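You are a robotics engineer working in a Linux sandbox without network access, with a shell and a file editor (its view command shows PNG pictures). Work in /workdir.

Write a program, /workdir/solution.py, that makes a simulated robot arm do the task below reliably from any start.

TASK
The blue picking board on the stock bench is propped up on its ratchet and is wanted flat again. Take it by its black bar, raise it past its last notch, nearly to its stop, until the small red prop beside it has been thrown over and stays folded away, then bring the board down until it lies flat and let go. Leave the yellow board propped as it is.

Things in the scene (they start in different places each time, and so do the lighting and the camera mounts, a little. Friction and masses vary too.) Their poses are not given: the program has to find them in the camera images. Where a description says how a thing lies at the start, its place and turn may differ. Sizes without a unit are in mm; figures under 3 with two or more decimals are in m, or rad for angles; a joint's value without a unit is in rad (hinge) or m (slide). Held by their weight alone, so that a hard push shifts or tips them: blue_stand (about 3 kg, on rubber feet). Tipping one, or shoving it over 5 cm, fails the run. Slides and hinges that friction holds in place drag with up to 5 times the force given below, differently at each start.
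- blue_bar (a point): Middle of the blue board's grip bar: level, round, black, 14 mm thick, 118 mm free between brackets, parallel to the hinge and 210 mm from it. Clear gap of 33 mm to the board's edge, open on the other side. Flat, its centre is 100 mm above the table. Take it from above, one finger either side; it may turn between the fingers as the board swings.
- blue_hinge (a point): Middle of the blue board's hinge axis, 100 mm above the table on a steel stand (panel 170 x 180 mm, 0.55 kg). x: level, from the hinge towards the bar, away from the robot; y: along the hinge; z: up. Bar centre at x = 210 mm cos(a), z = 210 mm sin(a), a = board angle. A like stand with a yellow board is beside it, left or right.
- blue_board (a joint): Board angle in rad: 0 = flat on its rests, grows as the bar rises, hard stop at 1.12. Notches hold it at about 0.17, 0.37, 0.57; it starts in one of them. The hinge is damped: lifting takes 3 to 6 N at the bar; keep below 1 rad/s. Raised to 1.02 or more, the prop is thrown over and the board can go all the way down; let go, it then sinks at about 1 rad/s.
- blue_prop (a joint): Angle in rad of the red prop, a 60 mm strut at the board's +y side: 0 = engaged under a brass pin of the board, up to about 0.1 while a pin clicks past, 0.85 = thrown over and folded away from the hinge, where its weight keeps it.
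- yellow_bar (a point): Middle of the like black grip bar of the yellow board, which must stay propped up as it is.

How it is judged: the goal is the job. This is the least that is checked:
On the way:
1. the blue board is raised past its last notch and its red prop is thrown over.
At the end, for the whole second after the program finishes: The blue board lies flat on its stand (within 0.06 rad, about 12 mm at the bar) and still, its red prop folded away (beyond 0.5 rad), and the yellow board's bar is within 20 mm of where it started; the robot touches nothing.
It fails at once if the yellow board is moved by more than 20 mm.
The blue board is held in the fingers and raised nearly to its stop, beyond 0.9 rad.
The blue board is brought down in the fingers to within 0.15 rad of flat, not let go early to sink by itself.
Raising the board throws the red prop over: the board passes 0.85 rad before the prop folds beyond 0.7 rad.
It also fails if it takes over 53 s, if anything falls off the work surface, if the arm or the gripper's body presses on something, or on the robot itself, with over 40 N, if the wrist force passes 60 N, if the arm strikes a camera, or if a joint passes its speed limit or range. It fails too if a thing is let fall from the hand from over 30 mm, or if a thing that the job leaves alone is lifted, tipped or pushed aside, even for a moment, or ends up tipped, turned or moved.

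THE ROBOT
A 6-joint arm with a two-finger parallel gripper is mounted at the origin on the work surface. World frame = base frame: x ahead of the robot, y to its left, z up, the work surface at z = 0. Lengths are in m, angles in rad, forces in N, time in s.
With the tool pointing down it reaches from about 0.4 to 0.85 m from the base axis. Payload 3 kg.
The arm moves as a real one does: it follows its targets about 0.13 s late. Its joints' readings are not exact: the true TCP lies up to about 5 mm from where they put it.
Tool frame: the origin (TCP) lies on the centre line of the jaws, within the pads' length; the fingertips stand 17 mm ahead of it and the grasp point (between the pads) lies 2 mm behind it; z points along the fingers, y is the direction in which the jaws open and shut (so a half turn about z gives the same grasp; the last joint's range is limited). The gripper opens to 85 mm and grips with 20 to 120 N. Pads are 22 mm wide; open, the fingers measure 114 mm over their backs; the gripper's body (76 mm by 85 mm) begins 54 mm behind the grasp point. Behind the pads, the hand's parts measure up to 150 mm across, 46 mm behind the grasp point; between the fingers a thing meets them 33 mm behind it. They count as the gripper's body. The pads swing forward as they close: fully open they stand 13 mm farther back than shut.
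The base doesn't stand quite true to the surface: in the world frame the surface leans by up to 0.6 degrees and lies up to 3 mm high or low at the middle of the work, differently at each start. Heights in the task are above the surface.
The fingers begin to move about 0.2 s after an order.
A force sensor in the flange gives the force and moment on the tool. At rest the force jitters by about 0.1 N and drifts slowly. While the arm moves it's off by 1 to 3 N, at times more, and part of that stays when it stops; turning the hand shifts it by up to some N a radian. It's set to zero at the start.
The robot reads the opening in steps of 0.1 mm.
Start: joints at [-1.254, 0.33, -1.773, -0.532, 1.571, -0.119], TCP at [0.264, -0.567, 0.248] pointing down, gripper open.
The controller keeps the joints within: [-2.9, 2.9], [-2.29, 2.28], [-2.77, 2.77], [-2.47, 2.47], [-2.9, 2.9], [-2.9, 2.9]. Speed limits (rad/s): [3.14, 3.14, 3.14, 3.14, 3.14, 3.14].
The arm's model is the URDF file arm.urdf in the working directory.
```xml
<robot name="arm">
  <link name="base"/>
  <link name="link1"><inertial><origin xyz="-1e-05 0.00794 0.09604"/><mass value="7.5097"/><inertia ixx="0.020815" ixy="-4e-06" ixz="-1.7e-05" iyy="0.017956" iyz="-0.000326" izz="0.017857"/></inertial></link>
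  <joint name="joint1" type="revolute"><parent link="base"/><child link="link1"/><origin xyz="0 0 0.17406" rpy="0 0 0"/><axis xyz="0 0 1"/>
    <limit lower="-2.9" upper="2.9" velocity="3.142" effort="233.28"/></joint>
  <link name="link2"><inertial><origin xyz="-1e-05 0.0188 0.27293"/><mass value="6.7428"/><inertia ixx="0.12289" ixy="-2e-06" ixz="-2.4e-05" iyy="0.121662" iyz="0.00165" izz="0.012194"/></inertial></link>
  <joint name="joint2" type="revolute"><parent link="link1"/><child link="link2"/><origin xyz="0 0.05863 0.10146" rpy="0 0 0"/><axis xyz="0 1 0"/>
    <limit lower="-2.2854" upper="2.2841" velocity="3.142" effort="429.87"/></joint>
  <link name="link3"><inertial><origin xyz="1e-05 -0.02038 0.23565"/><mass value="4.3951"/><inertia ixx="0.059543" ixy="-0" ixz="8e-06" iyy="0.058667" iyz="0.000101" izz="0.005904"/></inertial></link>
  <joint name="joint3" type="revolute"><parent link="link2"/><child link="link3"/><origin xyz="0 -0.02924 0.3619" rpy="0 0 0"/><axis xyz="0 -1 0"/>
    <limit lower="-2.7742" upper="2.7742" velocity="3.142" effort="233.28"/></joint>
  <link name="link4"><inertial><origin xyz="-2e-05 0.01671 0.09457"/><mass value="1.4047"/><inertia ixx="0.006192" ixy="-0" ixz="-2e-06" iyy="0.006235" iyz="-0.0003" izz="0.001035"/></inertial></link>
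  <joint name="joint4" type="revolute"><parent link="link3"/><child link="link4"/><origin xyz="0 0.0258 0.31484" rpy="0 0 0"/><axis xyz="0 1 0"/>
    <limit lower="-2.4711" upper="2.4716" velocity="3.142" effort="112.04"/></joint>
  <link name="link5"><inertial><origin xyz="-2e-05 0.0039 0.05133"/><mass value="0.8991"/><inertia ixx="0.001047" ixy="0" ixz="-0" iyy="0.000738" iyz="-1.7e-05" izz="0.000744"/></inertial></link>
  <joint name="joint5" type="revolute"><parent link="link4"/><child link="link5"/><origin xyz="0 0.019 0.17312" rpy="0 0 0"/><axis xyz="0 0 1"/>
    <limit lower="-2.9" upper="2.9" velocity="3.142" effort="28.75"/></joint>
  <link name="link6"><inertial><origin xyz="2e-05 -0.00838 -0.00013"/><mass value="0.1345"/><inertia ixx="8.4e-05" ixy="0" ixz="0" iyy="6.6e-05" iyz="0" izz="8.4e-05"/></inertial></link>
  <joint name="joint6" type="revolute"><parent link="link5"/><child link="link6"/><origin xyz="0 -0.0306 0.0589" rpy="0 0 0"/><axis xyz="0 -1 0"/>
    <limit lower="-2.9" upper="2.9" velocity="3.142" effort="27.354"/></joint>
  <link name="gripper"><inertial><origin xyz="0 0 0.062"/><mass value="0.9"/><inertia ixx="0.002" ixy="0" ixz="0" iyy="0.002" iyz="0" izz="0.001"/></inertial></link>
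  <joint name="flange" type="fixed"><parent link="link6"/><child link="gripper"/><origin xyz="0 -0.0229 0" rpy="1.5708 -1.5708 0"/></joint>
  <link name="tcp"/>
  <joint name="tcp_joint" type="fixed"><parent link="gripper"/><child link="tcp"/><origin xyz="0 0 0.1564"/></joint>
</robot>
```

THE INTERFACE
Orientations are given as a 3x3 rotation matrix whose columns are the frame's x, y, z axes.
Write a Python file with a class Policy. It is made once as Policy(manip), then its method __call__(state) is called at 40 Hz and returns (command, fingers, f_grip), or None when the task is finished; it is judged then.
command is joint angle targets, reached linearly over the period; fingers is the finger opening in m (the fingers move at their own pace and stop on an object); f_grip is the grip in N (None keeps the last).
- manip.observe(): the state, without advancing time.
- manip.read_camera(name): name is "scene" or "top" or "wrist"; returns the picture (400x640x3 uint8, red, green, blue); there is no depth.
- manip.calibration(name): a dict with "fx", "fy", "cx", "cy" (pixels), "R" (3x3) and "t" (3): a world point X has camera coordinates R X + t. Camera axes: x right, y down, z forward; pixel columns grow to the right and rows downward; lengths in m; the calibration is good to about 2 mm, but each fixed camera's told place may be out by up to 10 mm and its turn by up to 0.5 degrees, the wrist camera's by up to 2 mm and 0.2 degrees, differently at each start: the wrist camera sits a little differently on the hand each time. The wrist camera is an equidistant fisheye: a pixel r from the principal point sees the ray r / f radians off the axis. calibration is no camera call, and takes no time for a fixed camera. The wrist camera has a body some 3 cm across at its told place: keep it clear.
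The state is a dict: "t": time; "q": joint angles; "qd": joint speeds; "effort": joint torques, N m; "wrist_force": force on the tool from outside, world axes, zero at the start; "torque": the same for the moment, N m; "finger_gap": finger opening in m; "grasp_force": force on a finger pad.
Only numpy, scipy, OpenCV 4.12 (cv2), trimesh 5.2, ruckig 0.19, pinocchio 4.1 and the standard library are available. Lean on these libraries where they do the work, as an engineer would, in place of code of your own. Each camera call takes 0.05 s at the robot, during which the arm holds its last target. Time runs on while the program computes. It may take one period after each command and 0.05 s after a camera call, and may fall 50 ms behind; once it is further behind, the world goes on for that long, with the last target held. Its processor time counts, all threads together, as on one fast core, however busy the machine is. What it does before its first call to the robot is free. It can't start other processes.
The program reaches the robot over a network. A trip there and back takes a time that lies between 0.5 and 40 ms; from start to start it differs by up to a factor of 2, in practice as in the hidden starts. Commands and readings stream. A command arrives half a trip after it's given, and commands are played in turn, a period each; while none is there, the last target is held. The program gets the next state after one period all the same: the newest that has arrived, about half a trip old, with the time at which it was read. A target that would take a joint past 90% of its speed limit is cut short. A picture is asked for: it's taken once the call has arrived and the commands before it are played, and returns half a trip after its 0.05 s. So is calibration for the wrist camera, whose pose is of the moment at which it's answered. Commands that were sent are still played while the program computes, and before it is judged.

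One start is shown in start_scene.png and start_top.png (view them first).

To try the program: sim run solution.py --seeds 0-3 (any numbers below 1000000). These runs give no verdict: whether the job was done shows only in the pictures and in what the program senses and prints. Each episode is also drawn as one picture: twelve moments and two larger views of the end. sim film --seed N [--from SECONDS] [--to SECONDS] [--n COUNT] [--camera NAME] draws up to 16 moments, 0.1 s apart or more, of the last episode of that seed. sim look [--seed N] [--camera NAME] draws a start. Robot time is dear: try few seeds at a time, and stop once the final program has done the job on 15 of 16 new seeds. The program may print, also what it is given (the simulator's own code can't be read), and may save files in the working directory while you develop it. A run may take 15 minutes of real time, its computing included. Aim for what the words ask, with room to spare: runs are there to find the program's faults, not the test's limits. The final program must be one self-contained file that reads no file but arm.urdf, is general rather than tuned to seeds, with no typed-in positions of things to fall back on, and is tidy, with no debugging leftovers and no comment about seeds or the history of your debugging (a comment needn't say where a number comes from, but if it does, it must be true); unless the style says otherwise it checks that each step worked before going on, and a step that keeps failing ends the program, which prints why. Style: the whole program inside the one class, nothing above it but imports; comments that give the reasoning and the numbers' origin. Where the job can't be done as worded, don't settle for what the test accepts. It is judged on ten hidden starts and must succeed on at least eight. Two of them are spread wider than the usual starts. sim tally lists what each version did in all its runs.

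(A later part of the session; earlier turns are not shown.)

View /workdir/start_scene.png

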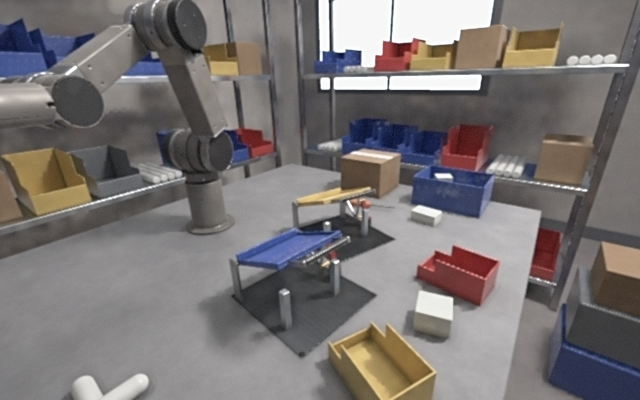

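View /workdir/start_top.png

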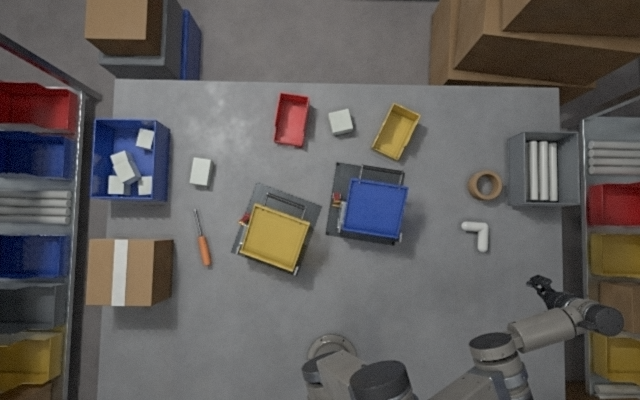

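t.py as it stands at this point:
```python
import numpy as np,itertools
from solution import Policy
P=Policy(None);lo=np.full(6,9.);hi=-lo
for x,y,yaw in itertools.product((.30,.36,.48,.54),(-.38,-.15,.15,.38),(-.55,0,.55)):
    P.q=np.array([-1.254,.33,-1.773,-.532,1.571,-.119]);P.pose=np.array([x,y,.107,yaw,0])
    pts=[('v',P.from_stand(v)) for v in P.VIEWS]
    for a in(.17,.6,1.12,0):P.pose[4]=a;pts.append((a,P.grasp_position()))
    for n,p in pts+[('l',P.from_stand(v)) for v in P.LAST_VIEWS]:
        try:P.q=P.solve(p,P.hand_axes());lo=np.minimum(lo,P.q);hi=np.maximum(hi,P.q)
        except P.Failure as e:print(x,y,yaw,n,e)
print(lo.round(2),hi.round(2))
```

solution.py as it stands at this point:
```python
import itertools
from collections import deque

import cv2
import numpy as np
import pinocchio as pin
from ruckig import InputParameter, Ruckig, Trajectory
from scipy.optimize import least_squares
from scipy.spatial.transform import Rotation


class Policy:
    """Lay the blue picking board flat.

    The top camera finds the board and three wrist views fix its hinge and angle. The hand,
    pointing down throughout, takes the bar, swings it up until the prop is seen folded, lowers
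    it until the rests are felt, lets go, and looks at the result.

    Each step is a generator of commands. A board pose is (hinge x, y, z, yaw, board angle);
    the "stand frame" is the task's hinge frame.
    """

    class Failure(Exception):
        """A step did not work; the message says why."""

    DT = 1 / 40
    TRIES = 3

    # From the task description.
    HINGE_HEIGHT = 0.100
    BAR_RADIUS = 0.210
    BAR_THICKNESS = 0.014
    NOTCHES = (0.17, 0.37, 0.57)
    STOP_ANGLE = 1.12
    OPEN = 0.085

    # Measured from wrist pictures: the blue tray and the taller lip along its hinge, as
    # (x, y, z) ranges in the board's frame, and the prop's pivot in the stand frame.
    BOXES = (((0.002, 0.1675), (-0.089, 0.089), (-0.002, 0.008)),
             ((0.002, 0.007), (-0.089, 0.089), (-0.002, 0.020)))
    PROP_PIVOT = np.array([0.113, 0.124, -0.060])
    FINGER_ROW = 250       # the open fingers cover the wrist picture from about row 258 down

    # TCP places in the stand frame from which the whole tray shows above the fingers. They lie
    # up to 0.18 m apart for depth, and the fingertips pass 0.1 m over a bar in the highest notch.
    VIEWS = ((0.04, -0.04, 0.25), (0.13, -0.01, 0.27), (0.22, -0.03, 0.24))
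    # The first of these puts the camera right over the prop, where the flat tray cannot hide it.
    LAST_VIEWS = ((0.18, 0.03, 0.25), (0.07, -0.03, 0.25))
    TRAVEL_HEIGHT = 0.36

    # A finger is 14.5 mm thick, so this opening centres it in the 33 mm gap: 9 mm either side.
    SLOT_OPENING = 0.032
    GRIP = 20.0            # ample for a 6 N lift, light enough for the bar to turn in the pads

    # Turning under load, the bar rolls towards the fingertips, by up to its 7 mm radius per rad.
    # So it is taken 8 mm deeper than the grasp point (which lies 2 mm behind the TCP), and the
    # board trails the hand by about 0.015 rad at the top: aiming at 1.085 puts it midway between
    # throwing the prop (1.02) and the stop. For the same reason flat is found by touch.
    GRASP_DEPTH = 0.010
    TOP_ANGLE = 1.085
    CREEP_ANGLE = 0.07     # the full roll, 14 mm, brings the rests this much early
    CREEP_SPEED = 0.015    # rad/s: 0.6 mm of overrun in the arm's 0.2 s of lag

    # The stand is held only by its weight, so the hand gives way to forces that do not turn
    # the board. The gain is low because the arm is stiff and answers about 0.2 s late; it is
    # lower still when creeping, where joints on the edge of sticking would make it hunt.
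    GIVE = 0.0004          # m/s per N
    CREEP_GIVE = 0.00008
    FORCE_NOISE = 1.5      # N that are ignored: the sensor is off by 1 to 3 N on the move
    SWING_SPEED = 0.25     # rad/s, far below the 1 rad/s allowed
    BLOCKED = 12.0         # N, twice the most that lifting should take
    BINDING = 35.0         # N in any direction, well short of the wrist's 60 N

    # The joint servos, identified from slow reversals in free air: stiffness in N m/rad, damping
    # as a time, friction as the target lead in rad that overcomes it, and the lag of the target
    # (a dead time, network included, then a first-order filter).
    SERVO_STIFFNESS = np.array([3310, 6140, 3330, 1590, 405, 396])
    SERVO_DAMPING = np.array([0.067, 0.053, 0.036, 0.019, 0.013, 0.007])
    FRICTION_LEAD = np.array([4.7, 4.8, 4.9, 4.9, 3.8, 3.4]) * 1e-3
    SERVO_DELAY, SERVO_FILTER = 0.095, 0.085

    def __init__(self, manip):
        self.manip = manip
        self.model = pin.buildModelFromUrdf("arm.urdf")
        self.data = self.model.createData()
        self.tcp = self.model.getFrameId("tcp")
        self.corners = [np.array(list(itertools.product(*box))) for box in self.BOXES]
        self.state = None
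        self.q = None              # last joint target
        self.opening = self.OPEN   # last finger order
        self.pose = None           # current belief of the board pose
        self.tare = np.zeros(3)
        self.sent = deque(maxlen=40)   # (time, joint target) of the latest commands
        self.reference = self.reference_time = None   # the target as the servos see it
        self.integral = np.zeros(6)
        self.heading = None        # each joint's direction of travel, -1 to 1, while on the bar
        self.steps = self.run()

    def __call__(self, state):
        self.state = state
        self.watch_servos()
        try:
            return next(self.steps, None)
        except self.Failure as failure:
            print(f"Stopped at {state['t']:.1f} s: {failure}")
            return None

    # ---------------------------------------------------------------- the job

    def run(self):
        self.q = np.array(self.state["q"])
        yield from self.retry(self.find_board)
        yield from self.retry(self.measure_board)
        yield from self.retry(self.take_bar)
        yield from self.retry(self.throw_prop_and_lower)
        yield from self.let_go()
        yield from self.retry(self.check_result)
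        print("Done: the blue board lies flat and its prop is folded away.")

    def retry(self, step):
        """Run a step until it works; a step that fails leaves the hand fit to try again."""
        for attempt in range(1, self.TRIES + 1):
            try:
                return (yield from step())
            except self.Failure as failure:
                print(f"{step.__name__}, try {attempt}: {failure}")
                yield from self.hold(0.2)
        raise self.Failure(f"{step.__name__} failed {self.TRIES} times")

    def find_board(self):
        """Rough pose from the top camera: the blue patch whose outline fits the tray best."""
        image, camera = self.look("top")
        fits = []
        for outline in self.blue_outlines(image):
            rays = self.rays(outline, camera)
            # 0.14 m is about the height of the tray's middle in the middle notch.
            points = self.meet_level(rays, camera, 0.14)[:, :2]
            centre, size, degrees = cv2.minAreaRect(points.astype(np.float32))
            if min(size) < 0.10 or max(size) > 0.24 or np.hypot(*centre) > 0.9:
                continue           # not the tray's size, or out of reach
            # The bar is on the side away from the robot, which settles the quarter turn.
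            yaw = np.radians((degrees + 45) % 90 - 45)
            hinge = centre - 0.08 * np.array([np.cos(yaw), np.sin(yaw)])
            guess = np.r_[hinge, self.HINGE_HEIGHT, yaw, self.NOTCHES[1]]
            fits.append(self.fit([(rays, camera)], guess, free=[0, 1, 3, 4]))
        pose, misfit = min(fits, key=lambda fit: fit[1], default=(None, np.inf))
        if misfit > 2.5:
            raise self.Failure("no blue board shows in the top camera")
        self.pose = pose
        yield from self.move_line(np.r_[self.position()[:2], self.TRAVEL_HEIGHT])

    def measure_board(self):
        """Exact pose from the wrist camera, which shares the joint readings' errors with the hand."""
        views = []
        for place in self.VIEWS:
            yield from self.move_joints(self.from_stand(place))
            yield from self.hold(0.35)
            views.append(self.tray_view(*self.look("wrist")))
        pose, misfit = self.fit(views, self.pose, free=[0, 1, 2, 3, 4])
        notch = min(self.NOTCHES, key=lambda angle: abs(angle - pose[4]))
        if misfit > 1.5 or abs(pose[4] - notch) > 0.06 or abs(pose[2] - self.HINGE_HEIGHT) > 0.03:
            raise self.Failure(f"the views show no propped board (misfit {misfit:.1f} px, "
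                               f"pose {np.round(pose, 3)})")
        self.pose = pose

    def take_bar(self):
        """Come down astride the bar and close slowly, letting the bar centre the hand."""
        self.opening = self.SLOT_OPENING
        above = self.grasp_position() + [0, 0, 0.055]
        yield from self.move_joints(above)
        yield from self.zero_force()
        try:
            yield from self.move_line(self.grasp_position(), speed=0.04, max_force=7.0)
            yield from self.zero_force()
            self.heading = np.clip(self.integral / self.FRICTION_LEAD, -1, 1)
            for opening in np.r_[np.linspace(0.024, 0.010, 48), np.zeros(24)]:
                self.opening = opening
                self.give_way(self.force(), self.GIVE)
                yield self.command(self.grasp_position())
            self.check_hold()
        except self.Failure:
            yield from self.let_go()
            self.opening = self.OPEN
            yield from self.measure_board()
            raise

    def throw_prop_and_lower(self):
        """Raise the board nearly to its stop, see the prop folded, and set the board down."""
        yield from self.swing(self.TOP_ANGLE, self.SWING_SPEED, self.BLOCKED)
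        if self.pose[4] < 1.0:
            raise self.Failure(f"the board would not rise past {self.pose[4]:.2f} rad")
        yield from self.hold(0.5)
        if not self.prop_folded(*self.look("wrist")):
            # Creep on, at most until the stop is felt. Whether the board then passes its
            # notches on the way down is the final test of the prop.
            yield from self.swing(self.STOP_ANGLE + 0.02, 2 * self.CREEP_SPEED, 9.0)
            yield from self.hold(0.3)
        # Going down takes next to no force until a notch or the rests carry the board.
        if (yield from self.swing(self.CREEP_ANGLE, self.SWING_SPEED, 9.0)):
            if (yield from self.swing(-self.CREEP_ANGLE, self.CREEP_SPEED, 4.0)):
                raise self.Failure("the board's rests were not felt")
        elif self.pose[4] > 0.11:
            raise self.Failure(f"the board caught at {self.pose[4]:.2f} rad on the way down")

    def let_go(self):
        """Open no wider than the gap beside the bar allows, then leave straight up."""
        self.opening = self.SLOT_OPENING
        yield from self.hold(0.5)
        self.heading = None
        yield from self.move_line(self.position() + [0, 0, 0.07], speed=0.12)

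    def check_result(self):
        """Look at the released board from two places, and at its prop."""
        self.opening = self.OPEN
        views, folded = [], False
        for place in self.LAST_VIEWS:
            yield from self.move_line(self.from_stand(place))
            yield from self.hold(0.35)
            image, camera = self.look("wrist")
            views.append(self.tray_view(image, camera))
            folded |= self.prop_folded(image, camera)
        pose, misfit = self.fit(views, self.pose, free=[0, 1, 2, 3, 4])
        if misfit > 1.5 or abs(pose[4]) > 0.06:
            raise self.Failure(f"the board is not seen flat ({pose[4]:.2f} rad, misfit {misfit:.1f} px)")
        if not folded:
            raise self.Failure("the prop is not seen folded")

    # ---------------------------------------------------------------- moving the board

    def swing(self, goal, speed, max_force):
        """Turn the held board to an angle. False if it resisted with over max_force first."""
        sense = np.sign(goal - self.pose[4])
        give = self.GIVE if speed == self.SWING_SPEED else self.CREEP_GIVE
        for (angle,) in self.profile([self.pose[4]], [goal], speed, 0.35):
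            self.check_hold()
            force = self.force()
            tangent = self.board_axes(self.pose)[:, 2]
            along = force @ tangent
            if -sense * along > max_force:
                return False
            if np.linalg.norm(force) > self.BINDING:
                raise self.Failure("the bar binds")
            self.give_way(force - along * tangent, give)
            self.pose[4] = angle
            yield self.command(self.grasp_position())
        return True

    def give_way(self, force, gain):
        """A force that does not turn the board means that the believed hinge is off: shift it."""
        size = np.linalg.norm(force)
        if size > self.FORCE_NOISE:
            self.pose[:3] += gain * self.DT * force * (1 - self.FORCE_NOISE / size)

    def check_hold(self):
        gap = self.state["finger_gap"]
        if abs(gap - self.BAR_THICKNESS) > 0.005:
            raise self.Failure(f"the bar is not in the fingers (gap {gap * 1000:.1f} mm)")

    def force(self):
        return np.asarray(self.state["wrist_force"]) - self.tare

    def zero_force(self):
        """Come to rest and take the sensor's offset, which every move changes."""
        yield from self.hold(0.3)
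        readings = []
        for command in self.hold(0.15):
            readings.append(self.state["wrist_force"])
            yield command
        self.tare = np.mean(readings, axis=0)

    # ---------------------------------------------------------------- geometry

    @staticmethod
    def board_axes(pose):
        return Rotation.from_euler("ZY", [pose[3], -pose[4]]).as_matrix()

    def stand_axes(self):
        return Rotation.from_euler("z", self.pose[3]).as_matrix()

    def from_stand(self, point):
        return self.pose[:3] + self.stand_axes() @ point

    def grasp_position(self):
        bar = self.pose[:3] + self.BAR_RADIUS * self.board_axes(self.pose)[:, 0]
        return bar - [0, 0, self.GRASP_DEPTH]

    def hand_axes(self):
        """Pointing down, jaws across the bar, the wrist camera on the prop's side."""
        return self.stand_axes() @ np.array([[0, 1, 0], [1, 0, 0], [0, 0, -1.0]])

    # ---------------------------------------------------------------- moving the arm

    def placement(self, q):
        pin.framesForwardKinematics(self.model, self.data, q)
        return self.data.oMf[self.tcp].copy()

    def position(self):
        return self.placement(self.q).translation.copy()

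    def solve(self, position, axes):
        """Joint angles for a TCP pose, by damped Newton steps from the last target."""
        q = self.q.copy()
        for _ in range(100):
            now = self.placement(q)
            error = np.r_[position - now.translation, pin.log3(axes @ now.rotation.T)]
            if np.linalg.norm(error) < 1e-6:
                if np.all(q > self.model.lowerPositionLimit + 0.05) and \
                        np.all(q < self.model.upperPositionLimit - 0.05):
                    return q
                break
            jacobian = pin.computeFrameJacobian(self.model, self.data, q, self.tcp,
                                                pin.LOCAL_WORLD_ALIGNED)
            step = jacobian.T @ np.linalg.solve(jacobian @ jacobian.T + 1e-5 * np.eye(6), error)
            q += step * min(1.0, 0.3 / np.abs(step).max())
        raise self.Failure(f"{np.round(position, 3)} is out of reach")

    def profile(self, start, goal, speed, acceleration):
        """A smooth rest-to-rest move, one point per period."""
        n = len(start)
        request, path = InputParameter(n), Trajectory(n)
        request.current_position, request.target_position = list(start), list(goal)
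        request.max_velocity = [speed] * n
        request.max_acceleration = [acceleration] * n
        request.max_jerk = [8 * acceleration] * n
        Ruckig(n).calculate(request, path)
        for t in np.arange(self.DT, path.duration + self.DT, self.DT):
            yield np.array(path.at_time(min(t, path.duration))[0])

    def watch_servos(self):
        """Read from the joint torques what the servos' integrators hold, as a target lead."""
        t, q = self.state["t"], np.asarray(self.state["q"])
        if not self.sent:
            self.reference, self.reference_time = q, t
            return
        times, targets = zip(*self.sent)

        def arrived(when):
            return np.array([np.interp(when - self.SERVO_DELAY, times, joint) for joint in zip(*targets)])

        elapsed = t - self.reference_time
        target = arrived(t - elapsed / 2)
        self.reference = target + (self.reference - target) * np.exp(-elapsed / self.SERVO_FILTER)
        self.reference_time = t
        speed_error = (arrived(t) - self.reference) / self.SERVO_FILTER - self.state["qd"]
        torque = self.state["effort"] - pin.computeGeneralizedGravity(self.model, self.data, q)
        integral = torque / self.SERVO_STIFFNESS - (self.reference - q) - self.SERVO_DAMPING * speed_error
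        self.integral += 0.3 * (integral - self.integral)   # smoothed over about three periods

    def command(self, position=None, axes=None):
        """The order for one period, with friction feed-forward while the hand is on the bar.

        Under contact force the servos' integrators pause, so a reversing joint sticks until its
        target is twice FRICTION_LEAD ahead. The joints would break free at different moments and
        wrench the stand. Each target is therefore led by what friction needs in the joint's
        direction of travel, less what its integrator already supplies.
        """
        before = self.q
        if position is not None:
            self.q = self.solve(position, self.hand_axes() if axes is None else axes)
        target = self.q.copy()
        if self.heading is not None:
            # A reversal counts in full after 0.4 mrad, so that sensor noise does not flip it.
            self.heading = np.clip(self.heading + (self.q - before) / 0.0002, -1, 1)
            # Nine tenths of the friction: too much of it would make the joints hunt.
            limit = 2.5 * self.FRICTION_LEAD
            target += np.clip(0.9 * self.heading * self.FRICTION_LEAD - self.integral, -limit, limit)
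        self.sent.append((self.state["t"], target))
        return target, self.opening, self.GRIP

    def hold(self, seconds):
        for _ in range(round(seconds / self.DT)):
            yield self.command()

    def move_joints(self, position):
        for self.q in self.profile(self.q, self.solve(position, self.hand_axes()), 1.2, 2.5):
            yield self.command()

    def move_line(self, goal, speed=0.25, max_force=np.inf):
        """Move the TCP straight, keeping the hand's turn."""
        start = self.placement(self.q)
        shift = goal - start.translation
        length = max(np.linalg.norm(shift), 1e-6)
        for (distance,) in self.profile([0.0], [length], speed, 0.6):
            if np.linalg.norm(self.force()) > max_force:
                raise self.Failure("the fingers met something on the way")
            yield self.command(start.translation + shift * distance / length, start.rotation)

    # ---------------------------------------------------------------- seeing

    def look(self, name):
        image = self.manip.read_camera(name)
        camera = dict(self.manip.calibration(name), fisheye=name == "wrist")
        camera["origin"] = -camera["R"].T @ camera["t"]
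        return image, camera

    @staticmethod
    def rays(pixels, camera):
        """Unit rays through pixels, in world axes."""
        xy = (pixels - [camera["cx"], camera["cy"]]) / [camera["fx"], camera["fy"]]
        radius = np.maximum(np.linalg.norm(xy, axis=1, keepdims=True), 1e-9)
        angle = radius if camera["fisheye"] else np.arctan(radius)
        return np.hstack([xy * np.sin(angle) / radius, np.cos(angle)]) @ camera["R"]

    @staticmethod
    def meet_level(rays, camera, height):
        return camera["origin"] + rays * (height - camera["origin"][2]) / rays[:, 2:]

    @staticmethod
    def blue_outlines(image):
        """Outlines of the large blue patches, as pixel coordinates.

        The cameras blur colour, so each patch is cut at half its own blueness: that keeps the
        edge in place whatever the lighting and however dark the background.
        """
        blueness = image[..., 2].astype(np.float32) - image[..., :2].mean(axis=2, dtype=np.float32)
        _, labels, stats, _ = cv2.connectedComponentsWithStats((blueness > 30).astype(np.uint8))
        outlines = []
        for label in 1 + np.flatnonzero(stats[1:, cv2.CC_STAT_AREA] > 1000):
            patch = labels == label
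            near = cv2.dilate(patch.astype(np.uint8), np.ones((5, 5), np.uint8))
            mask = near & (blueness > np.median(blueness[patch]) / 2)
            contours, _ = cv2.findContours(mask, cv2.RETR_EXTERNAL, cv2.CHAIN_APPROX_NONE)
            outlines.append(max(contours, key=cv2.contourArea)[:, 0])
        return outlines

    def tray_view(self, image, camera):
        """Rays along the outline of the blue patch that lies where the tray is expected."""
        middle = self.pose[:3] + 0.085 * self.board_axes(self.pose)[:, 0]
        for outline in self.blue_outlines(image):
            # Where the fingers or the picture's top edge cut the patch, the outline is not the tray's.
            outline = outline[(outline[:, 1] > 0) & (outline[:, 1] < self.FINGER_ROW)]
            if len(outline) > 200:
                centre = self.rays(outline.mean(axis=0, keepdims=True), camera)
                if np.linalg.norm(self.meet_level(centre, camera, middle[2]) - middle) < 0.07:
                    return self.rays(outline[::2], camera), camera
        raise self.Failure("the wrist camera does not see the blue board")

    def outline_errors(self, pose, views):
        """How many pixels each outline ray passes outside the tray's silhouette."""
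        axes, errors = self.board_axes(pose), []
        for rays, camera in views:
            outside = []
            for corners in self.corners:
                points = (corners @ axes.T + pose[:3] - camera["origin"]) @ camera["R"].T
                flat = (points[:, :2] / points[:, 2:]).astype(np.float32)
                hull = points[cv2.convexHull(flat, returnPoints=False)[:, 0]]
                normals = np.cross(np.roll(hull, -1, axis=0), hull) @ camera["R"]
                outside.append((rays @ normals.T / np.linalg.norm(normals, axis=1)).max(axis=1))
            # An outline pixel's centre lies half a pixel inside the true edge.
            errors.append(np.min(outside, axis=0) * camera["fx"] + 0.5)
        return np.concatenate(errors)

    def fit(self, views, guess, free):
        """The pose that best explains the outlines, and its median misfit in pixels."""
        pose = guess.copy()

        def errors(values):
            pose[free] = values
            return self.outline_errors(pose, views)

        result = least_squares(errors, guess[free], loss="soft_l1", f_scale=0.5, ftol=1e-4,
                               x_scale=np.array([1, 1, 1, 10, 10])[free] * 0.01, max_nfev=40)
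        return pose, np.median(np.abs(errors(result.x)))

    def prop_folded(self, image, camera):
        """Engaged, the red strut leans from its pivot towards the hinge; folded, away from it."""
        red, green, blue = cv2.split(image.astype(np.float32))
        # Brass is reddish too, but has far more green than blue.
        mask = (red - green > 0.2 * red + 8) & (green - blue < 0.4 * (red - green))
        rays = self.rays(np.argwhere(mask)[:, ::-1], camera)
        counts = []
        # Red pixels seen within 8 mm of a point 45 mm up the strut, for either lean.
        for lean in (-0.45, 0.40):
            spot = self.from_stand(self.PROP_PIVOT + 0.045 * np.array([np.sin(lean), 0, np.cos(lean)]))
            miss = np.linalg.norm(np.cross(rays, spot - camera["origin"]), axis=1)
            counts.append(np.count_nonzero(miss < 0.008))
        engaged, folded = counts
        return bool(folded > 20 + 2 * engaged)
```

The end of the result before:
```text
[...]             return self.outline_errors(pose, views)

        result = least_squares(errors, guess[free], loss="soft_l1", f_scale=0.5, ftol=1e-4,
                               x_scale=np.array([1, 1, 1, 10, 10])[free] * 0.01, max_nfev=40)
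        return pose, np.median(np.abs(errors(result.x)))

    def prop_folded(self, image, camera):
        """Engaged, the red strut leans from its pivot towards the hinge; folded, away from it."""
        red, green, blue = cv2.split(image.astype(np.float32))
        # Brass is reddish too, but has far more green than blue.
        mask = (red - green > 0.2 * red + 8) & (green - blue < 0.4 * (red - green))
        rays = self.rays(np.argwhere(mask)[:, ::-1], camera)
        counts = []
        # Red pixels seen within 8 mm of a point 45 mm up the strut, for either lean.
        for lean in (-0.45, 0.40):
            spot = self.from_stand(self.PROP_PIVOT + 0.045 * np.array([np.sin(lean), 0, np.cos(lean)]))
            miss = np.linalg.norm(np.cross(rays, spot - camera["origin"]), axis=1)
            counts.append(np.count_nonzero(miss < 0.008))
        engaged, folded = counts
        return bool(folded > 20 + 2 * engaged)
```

```bash
cd /workdir; python - <<'E'
s=open('solution.py').read()
def rep(a,b):
    global s
    assert a in s,a
    s=s.replace(a,b)
rep('''    def solve(self, position, axes):
        """Joint angles for a TCP pose, by damped Newton steps from the last target."""
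        q = self.q.copy()
''','''    def solve(self, position, axes, guess):
        """Joint angles for a TCP pose, by damped Newton steps."""
        q = guess.copy()
''')
rep("if axes is None else axes)","if axes is None else axes, before)")
rep('''        for self.q in self.profile(self.q, self.solve(position, self.hand_axes()), 1.2, 2.5):
''','''        # The hand may have to turn by over half a turn, so the first and last joints are guessed
        # outright: pointing down, the tool's x axis heads at their difference.
        guess = self.q.copy()
        guess[0] = np.arctan2(position[1], position[0])
        guess[5] = guess[0] - (self.pose[3] + np.pi / 2)
        for self.q in self.profile(self.q, self.solve(position, self.hand_axes(), guess), 1.2, 2.5):
''')
rep('''    def grasp_position(self):''','''    def view_position(self, place):
        """A viewing place in the world, drawn in towards the base if it lies beyond reach."""
        position = self.from_stand(place)
        position[:2] *= min(1.0, self.VIEW_REACH / np.hypot(*position[:2]))
        return position

    def grasp_position(self):''')
rep("move_joints(self.from_stand(place))","move_joints(self.view_position(place))")
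rep("move_line(self.from_stand(place))","move_line(self.view_position(place))")
rep("    TRAVEL_HEIGHT = 0.36\n","    VIEW_REACH = 0.82      # a little inside the arm's 0.85 m\n    TRAVEL_HEIGHT = 0.36   # about that of the views, so well over both boards\n")
rep("    GIVE = 0.0004  ","    GIVE = 0.0004  ")
open('solution.py','w').write(s)
E
cat > t.py <<'E'
import numpy as np,itertools
from solution import Policy
P=Policy(None);lo=np.full(6,9.);hi=-lo;P.state={'t':0};zmin=9
for x,y,yaw in itertools.product((.30,.36,.48,.54),(-.38,-.15,.15,.38),(-.6,0,.6)):
    P.q=np.array([-1.254,.33,-1.773,-.532,1.571,-.119]);P.pose=np.array([x,y,.107,yaw,0])
    P.q=P.solve(np.r_[P.position()[:2],.36],P.placement(P.q).rotation,P.q)
    try:
        for v in P.VIEWS:
            for c in P.move_joints(P.view_position(v)):zmin=min(zmin,P.position()[2])
        for a in(.17,.6,1.12,0):P.pose[4]=a;P.command(P.grasp_position());lo=np.minimum(lo,P.q);hi=np.maximum(hi,P.q)
        for v in P.LAST_VIEWS:P.command(P.view_position(v))
    except P.Failure as e:print(x,y,yaw,e)
print(lo.round(2),hi.round(2),zmin)
E
python t.py; sim run solution.py --seeds 100-103
```

```text
0.3 -0.38 0.6 [ 0.356 -0.39   0.357] is out of reach
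0.36 -0.38 0.6 [ 0.416 -0.39   0.357] is out of reach
0.48 -0.38 0.6 [ 0.536 -0.39   0.357] is out of reach
0.54 -0.38 0.6 [ 0.596 -0.39   0.357] is out of reach
[-0.98 -0.41 -2.43 -1.27  1.57 -2.62] [ 0.72  1.2  -0.7  -0.21  1.57 -0.4 ] 0.34078051048569535
seed 100: ran (29.22 s)
  peaks (forces smoothed over 0.04 s; joint_speed as a share of its limit): {'wrist_N': 15.71, 'joint_speed': 0.38}
  printed:
    Done: the blue board lies flat and its prop is folded away.
seed 101: ran (27.94 s)
  peaks (forces smoothed over 0.04 s; joint_speed as a share of its limit): {'wrist_N': 14.6, 'joint_speed': 0.38}
  printed:
    Done: the blue board lies flat and its prop is folded away.
seed 102: ran (30.59 s)
  peaks (forces smoothed over 0.04 s; joint_speed as a share of its limit): {'wrist_N': 16.45, 'joint_speed': 0.38}
  printed:
    Done: the blue board lies flat and its prop is folded away.
seed 103: ran (28.03 s)
  peaks (forces smoothed over 0.04 s; joint_speed as a share of its limit): {'wrist_N': 17.5, 'joint_speed': 0.38}
  printed:
    Done: the blue board lies flat and its prop is folded away.
seed 100 drawn, picture: /workdir/pics/film_22_100.png
seed 101 drawn, picture: /workdir/pics/film_22_101.png
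seed 102 drawn, picture: /workdir/pics/film_22_102.png
seed 103 drawn, picture: /workdir/pics/film_22_103.png
4 run
```

View /workdir/pics/film_22_103.png

```bash
cd /workdir; sim run solution.py --seeds 104-109
```

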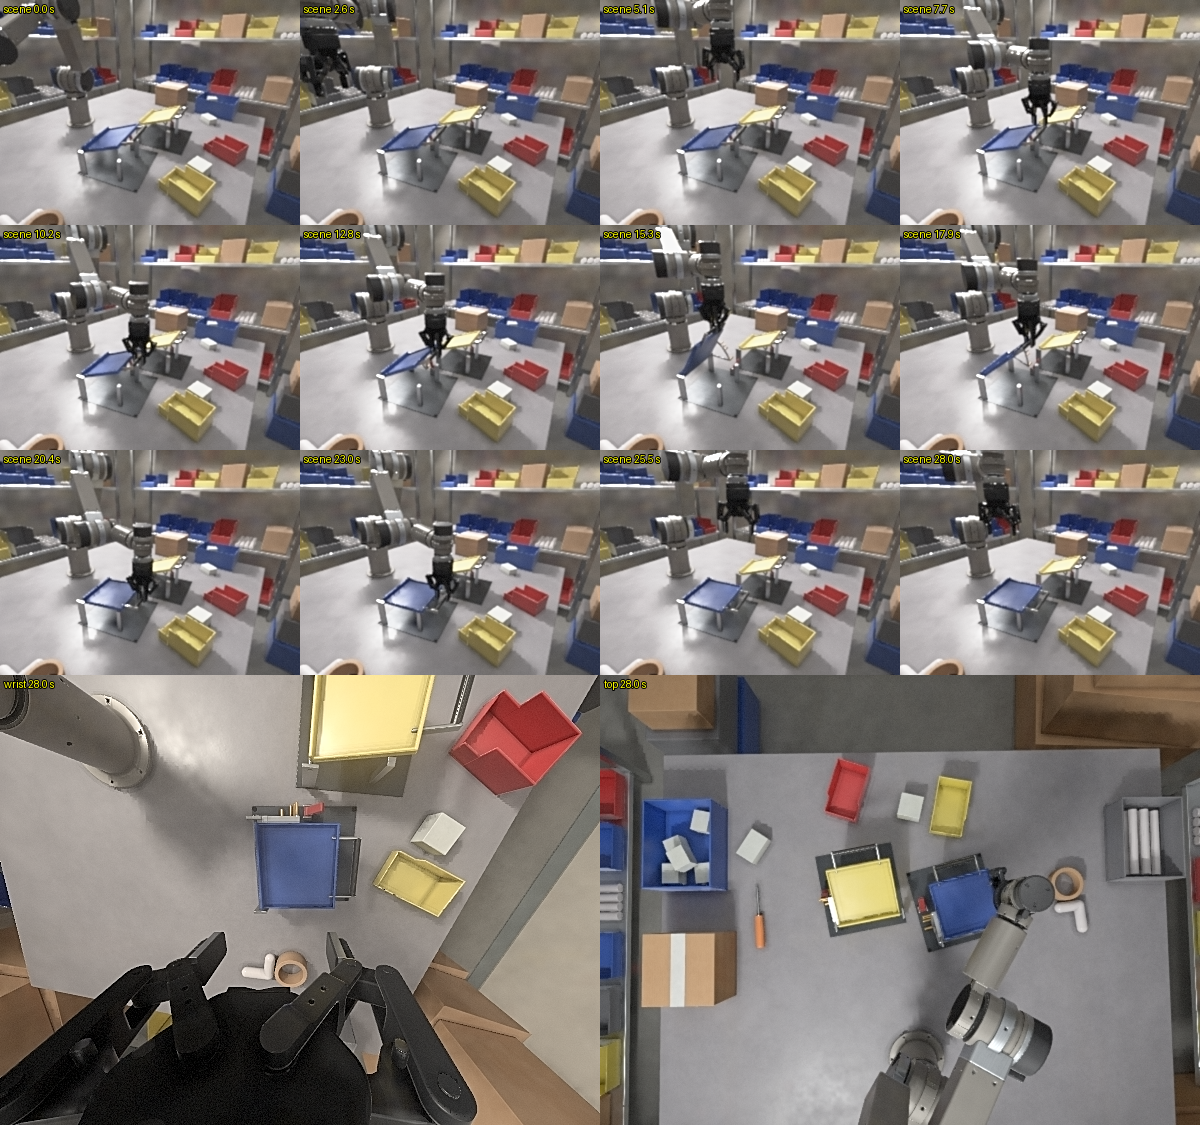

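```text
seed 104: ran (30.34 s)
  peaks (forces smoothed over 0.04 s; joint_speed as a share of its limit): {'wrist_N': 10.47, 'joint_speed': 0.38}
  printed:
    Done: the blue board lies flat and its prop is folded away.
seed 105: ran (30.5 s)
  peaks (forces smoothed over 0.04 s; joint_speed as a share of its limit): {'wrist_N': 15.14, 'joint_speed': 0.38}
  printed:
    Done: the blue board lies flat and its prop is folded away.
seed 106: ran (27.93 s)
  peaks (forces smoothed over 0.04 s; joint_speed as a share of its limit): {'wrist_N': 15.34, 'joint_speed': 0.38}
  printed:
    Done: the blue board lies flat and its prop is folded away.
seed 107: ran (30.27 s)
  peaks (forces smoothed over 0.04 s; joint_speed as a share of its limit): {'wrist_N': 17.48, 'joint_speed': 0.38}
  printed:
    Done: the blue board lies flat and its prop is folded away.
seed 108: ran (30.77 s)
  peaks (forces smoothed over 0.04 s; joint_speed as a share of its limit): {'wrist_N': 14.55, 'joint_speed': 0.38}
  printed:
    Done: the blue board lies flat and its prop is folded away.
seed 109: ran (27.57 s)
  peaks (forces smoothed over 0.04 s; joint_speed as a share of its limit): {'wrist_N': 12.29, 'joint_speed': 0.38}
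  printed:
    Done: the blue board lies flat and its prop is folded away.
seed 104 drawn, picture: /workdir/pics/film_28_104.png
seed 105 drawn, picture: /workdir/pics/film_28_105.png
seed 106 drawn, picture: /workdir/pics/film_28_106.png
seed 107 drawn, picture: /workdir/pics/film_28_107.png
seed 108 drawn, picture: /workdir/pics/film_28_108.png
seed 109 drawn, picture: /workdir/pics/film_28_109.png
6 run
```

```bash
cd /workdir; sim run solution.py --seeds 110-115 | grep -v drawn; sim tally | tail -8; python -c "
import cv2,glob
T=[];E=[]
for s in range(100,116):
    i=cv2.imread(glob.glob(f'pics/film_*_{s}.png')[0])
    c=lambda r,k:i[r*225+40:r*225+210,k*300+50:k*300+230]
    t=cv2.hconcat([c(0,0),c(1,2),c(2,0),c(2,3),cv2.resize(i[780:930,230:390],(181,170))]);cv2.putText(t,str(s),(3,15),0,.55,(0,255,255),2);T.append(t)
cv2.imwrite('z.png',cv2.vconcat([cv2.hconcat(T[k:k+2]) for k in range(0,16,2)]))"
```

View /workdir/z.png

```text
seed 110: ran (28.37 s)
  peaks (forces smoothed over 0.04 s; joint_speed as a share of its limit): {'wrist_N': 18.45, 'joint_speed': 0.38}
  printed:
    Done: the blue board lies flat and its prop is folded away.
seed 111: ran (27.78 s)
  peaks (forces smoothed over 0.04 s; joint_speed as a share of its limit): {'wrist_N': 17.02, 'joint_speed': 0.38}
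  printed:
    Done: the blue board lies flat and its prop is folded away.
seed 112: ran (31.11 s)
  peaks (forces smoothed over 0.04 s; joint_speed as a share of its limit): {'wrist_N': 15.83, 'joint_speed': 0.38}
  printed:
    Done: the blue board lies flat and its prop is folded away.
seed 113: ran (29.97 s)
  peaks (forces smoothed over 0.04 s; joint_speed as a share of its limit): {'wrist_N': 16.74, 'joint_speed': 0.38}
  printed:
    Done: the blue board lies flat and its prop is folded away.
seed 114: ran (29.77 s)
  peaks (forces smoothed over 0.04 s; joint_speed as a share of its limit): {'wrist_N': 15.38, 'joint_speed': 0.38}
  printed:
    Done: the blue board lies flat and its prop is folded away.
seed 115: ran (32.4 s)
  peaks (forces smoothed over 0.04 s; joint_speed as a share of its limit): {'wrist_N': 17.17, 'joint_speed': 0.38}
  printed:
    Done: the blue board lies flat and its prop is folded away.
6 run
version 3, dev.py: 2 runs, on seeds 0-1; peak wrist force 32 N, highest fall 0 mm, largest shift of a thing to be left alone 0 mm
version 4, dev.py: 1 runs, on seeds 2; peak wrist force 0 N, highest fall 0 mm, largest shift of a thing to be left alone 0 mm
version 5, dev.py: 1 runs, on seeds 2; peak wrist force 25 N, highest fall 0 mm, largest shift of a thing to be left alone 0 mm
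version 6, probe2.py: 2 runs, on seeds 3-4; peak wrist force 1 N, highest fall 0 mm, largest shift of a thing to be left alone 0 mm
version 7, dev.py: 1 runs, on seeds 2; peak wrist force 27 N, highest fall 0 mm, largest shift of a thing to be left alone 0 mm
version 8, dev.py: 4 runs, on seeds 0-1,4-5; peak wrist force 25 N, highest fall 0 mm, largest shift of a thing to be left alone 0 mm
version 9, dev.py: 4 runs, on seeds 0-1,6-7; peak wrist force 16 N, highest fall 0 mm, largest shift of a thing to be left alone 0 mm
version 10, solution.py as it stands: 16 runs, on seeds 100-115; peak wrist force 18 N, highest fall 0 mm, largest shift of a thing to be left alone 0 mm
```

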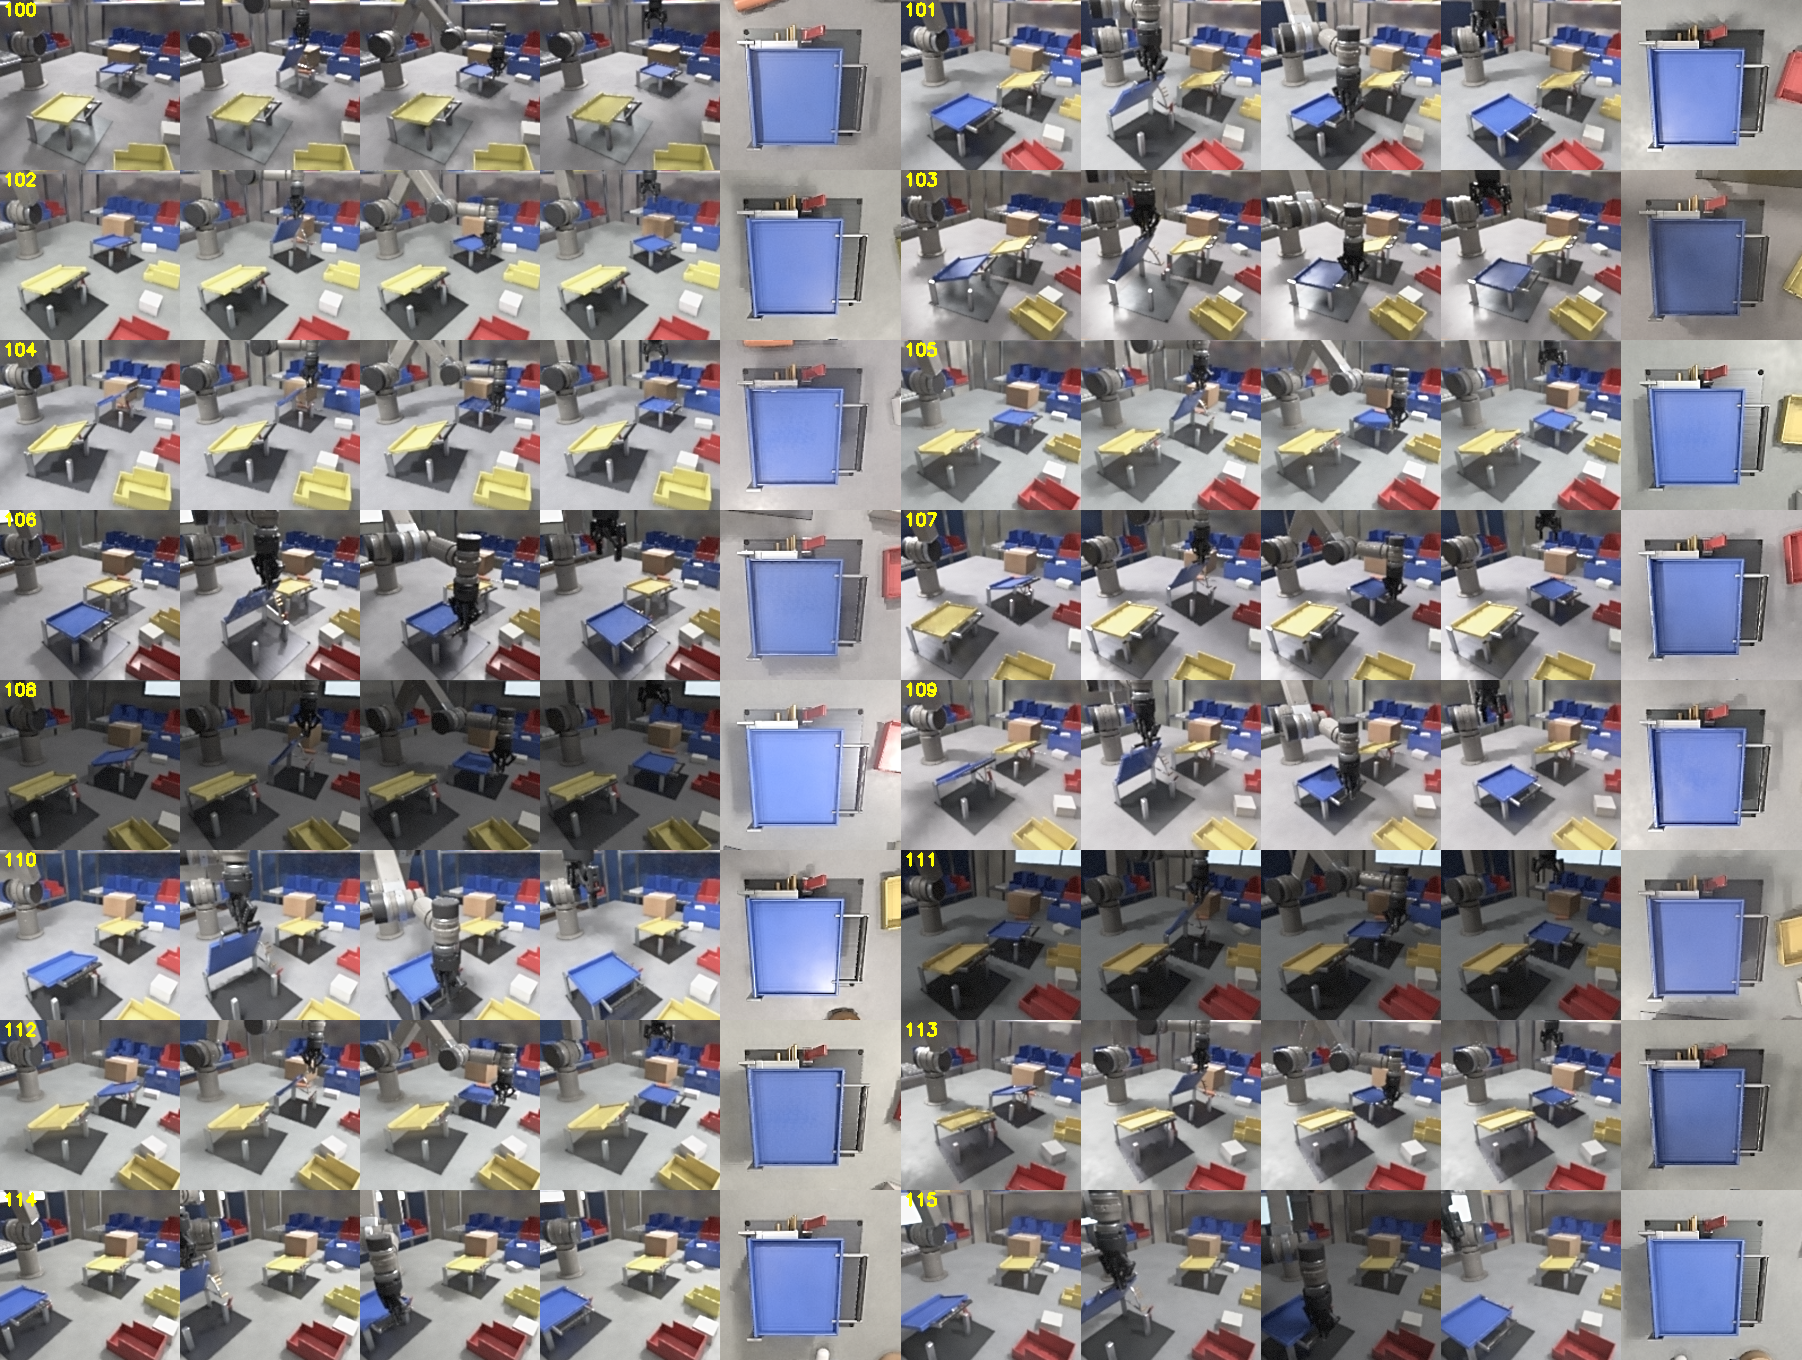

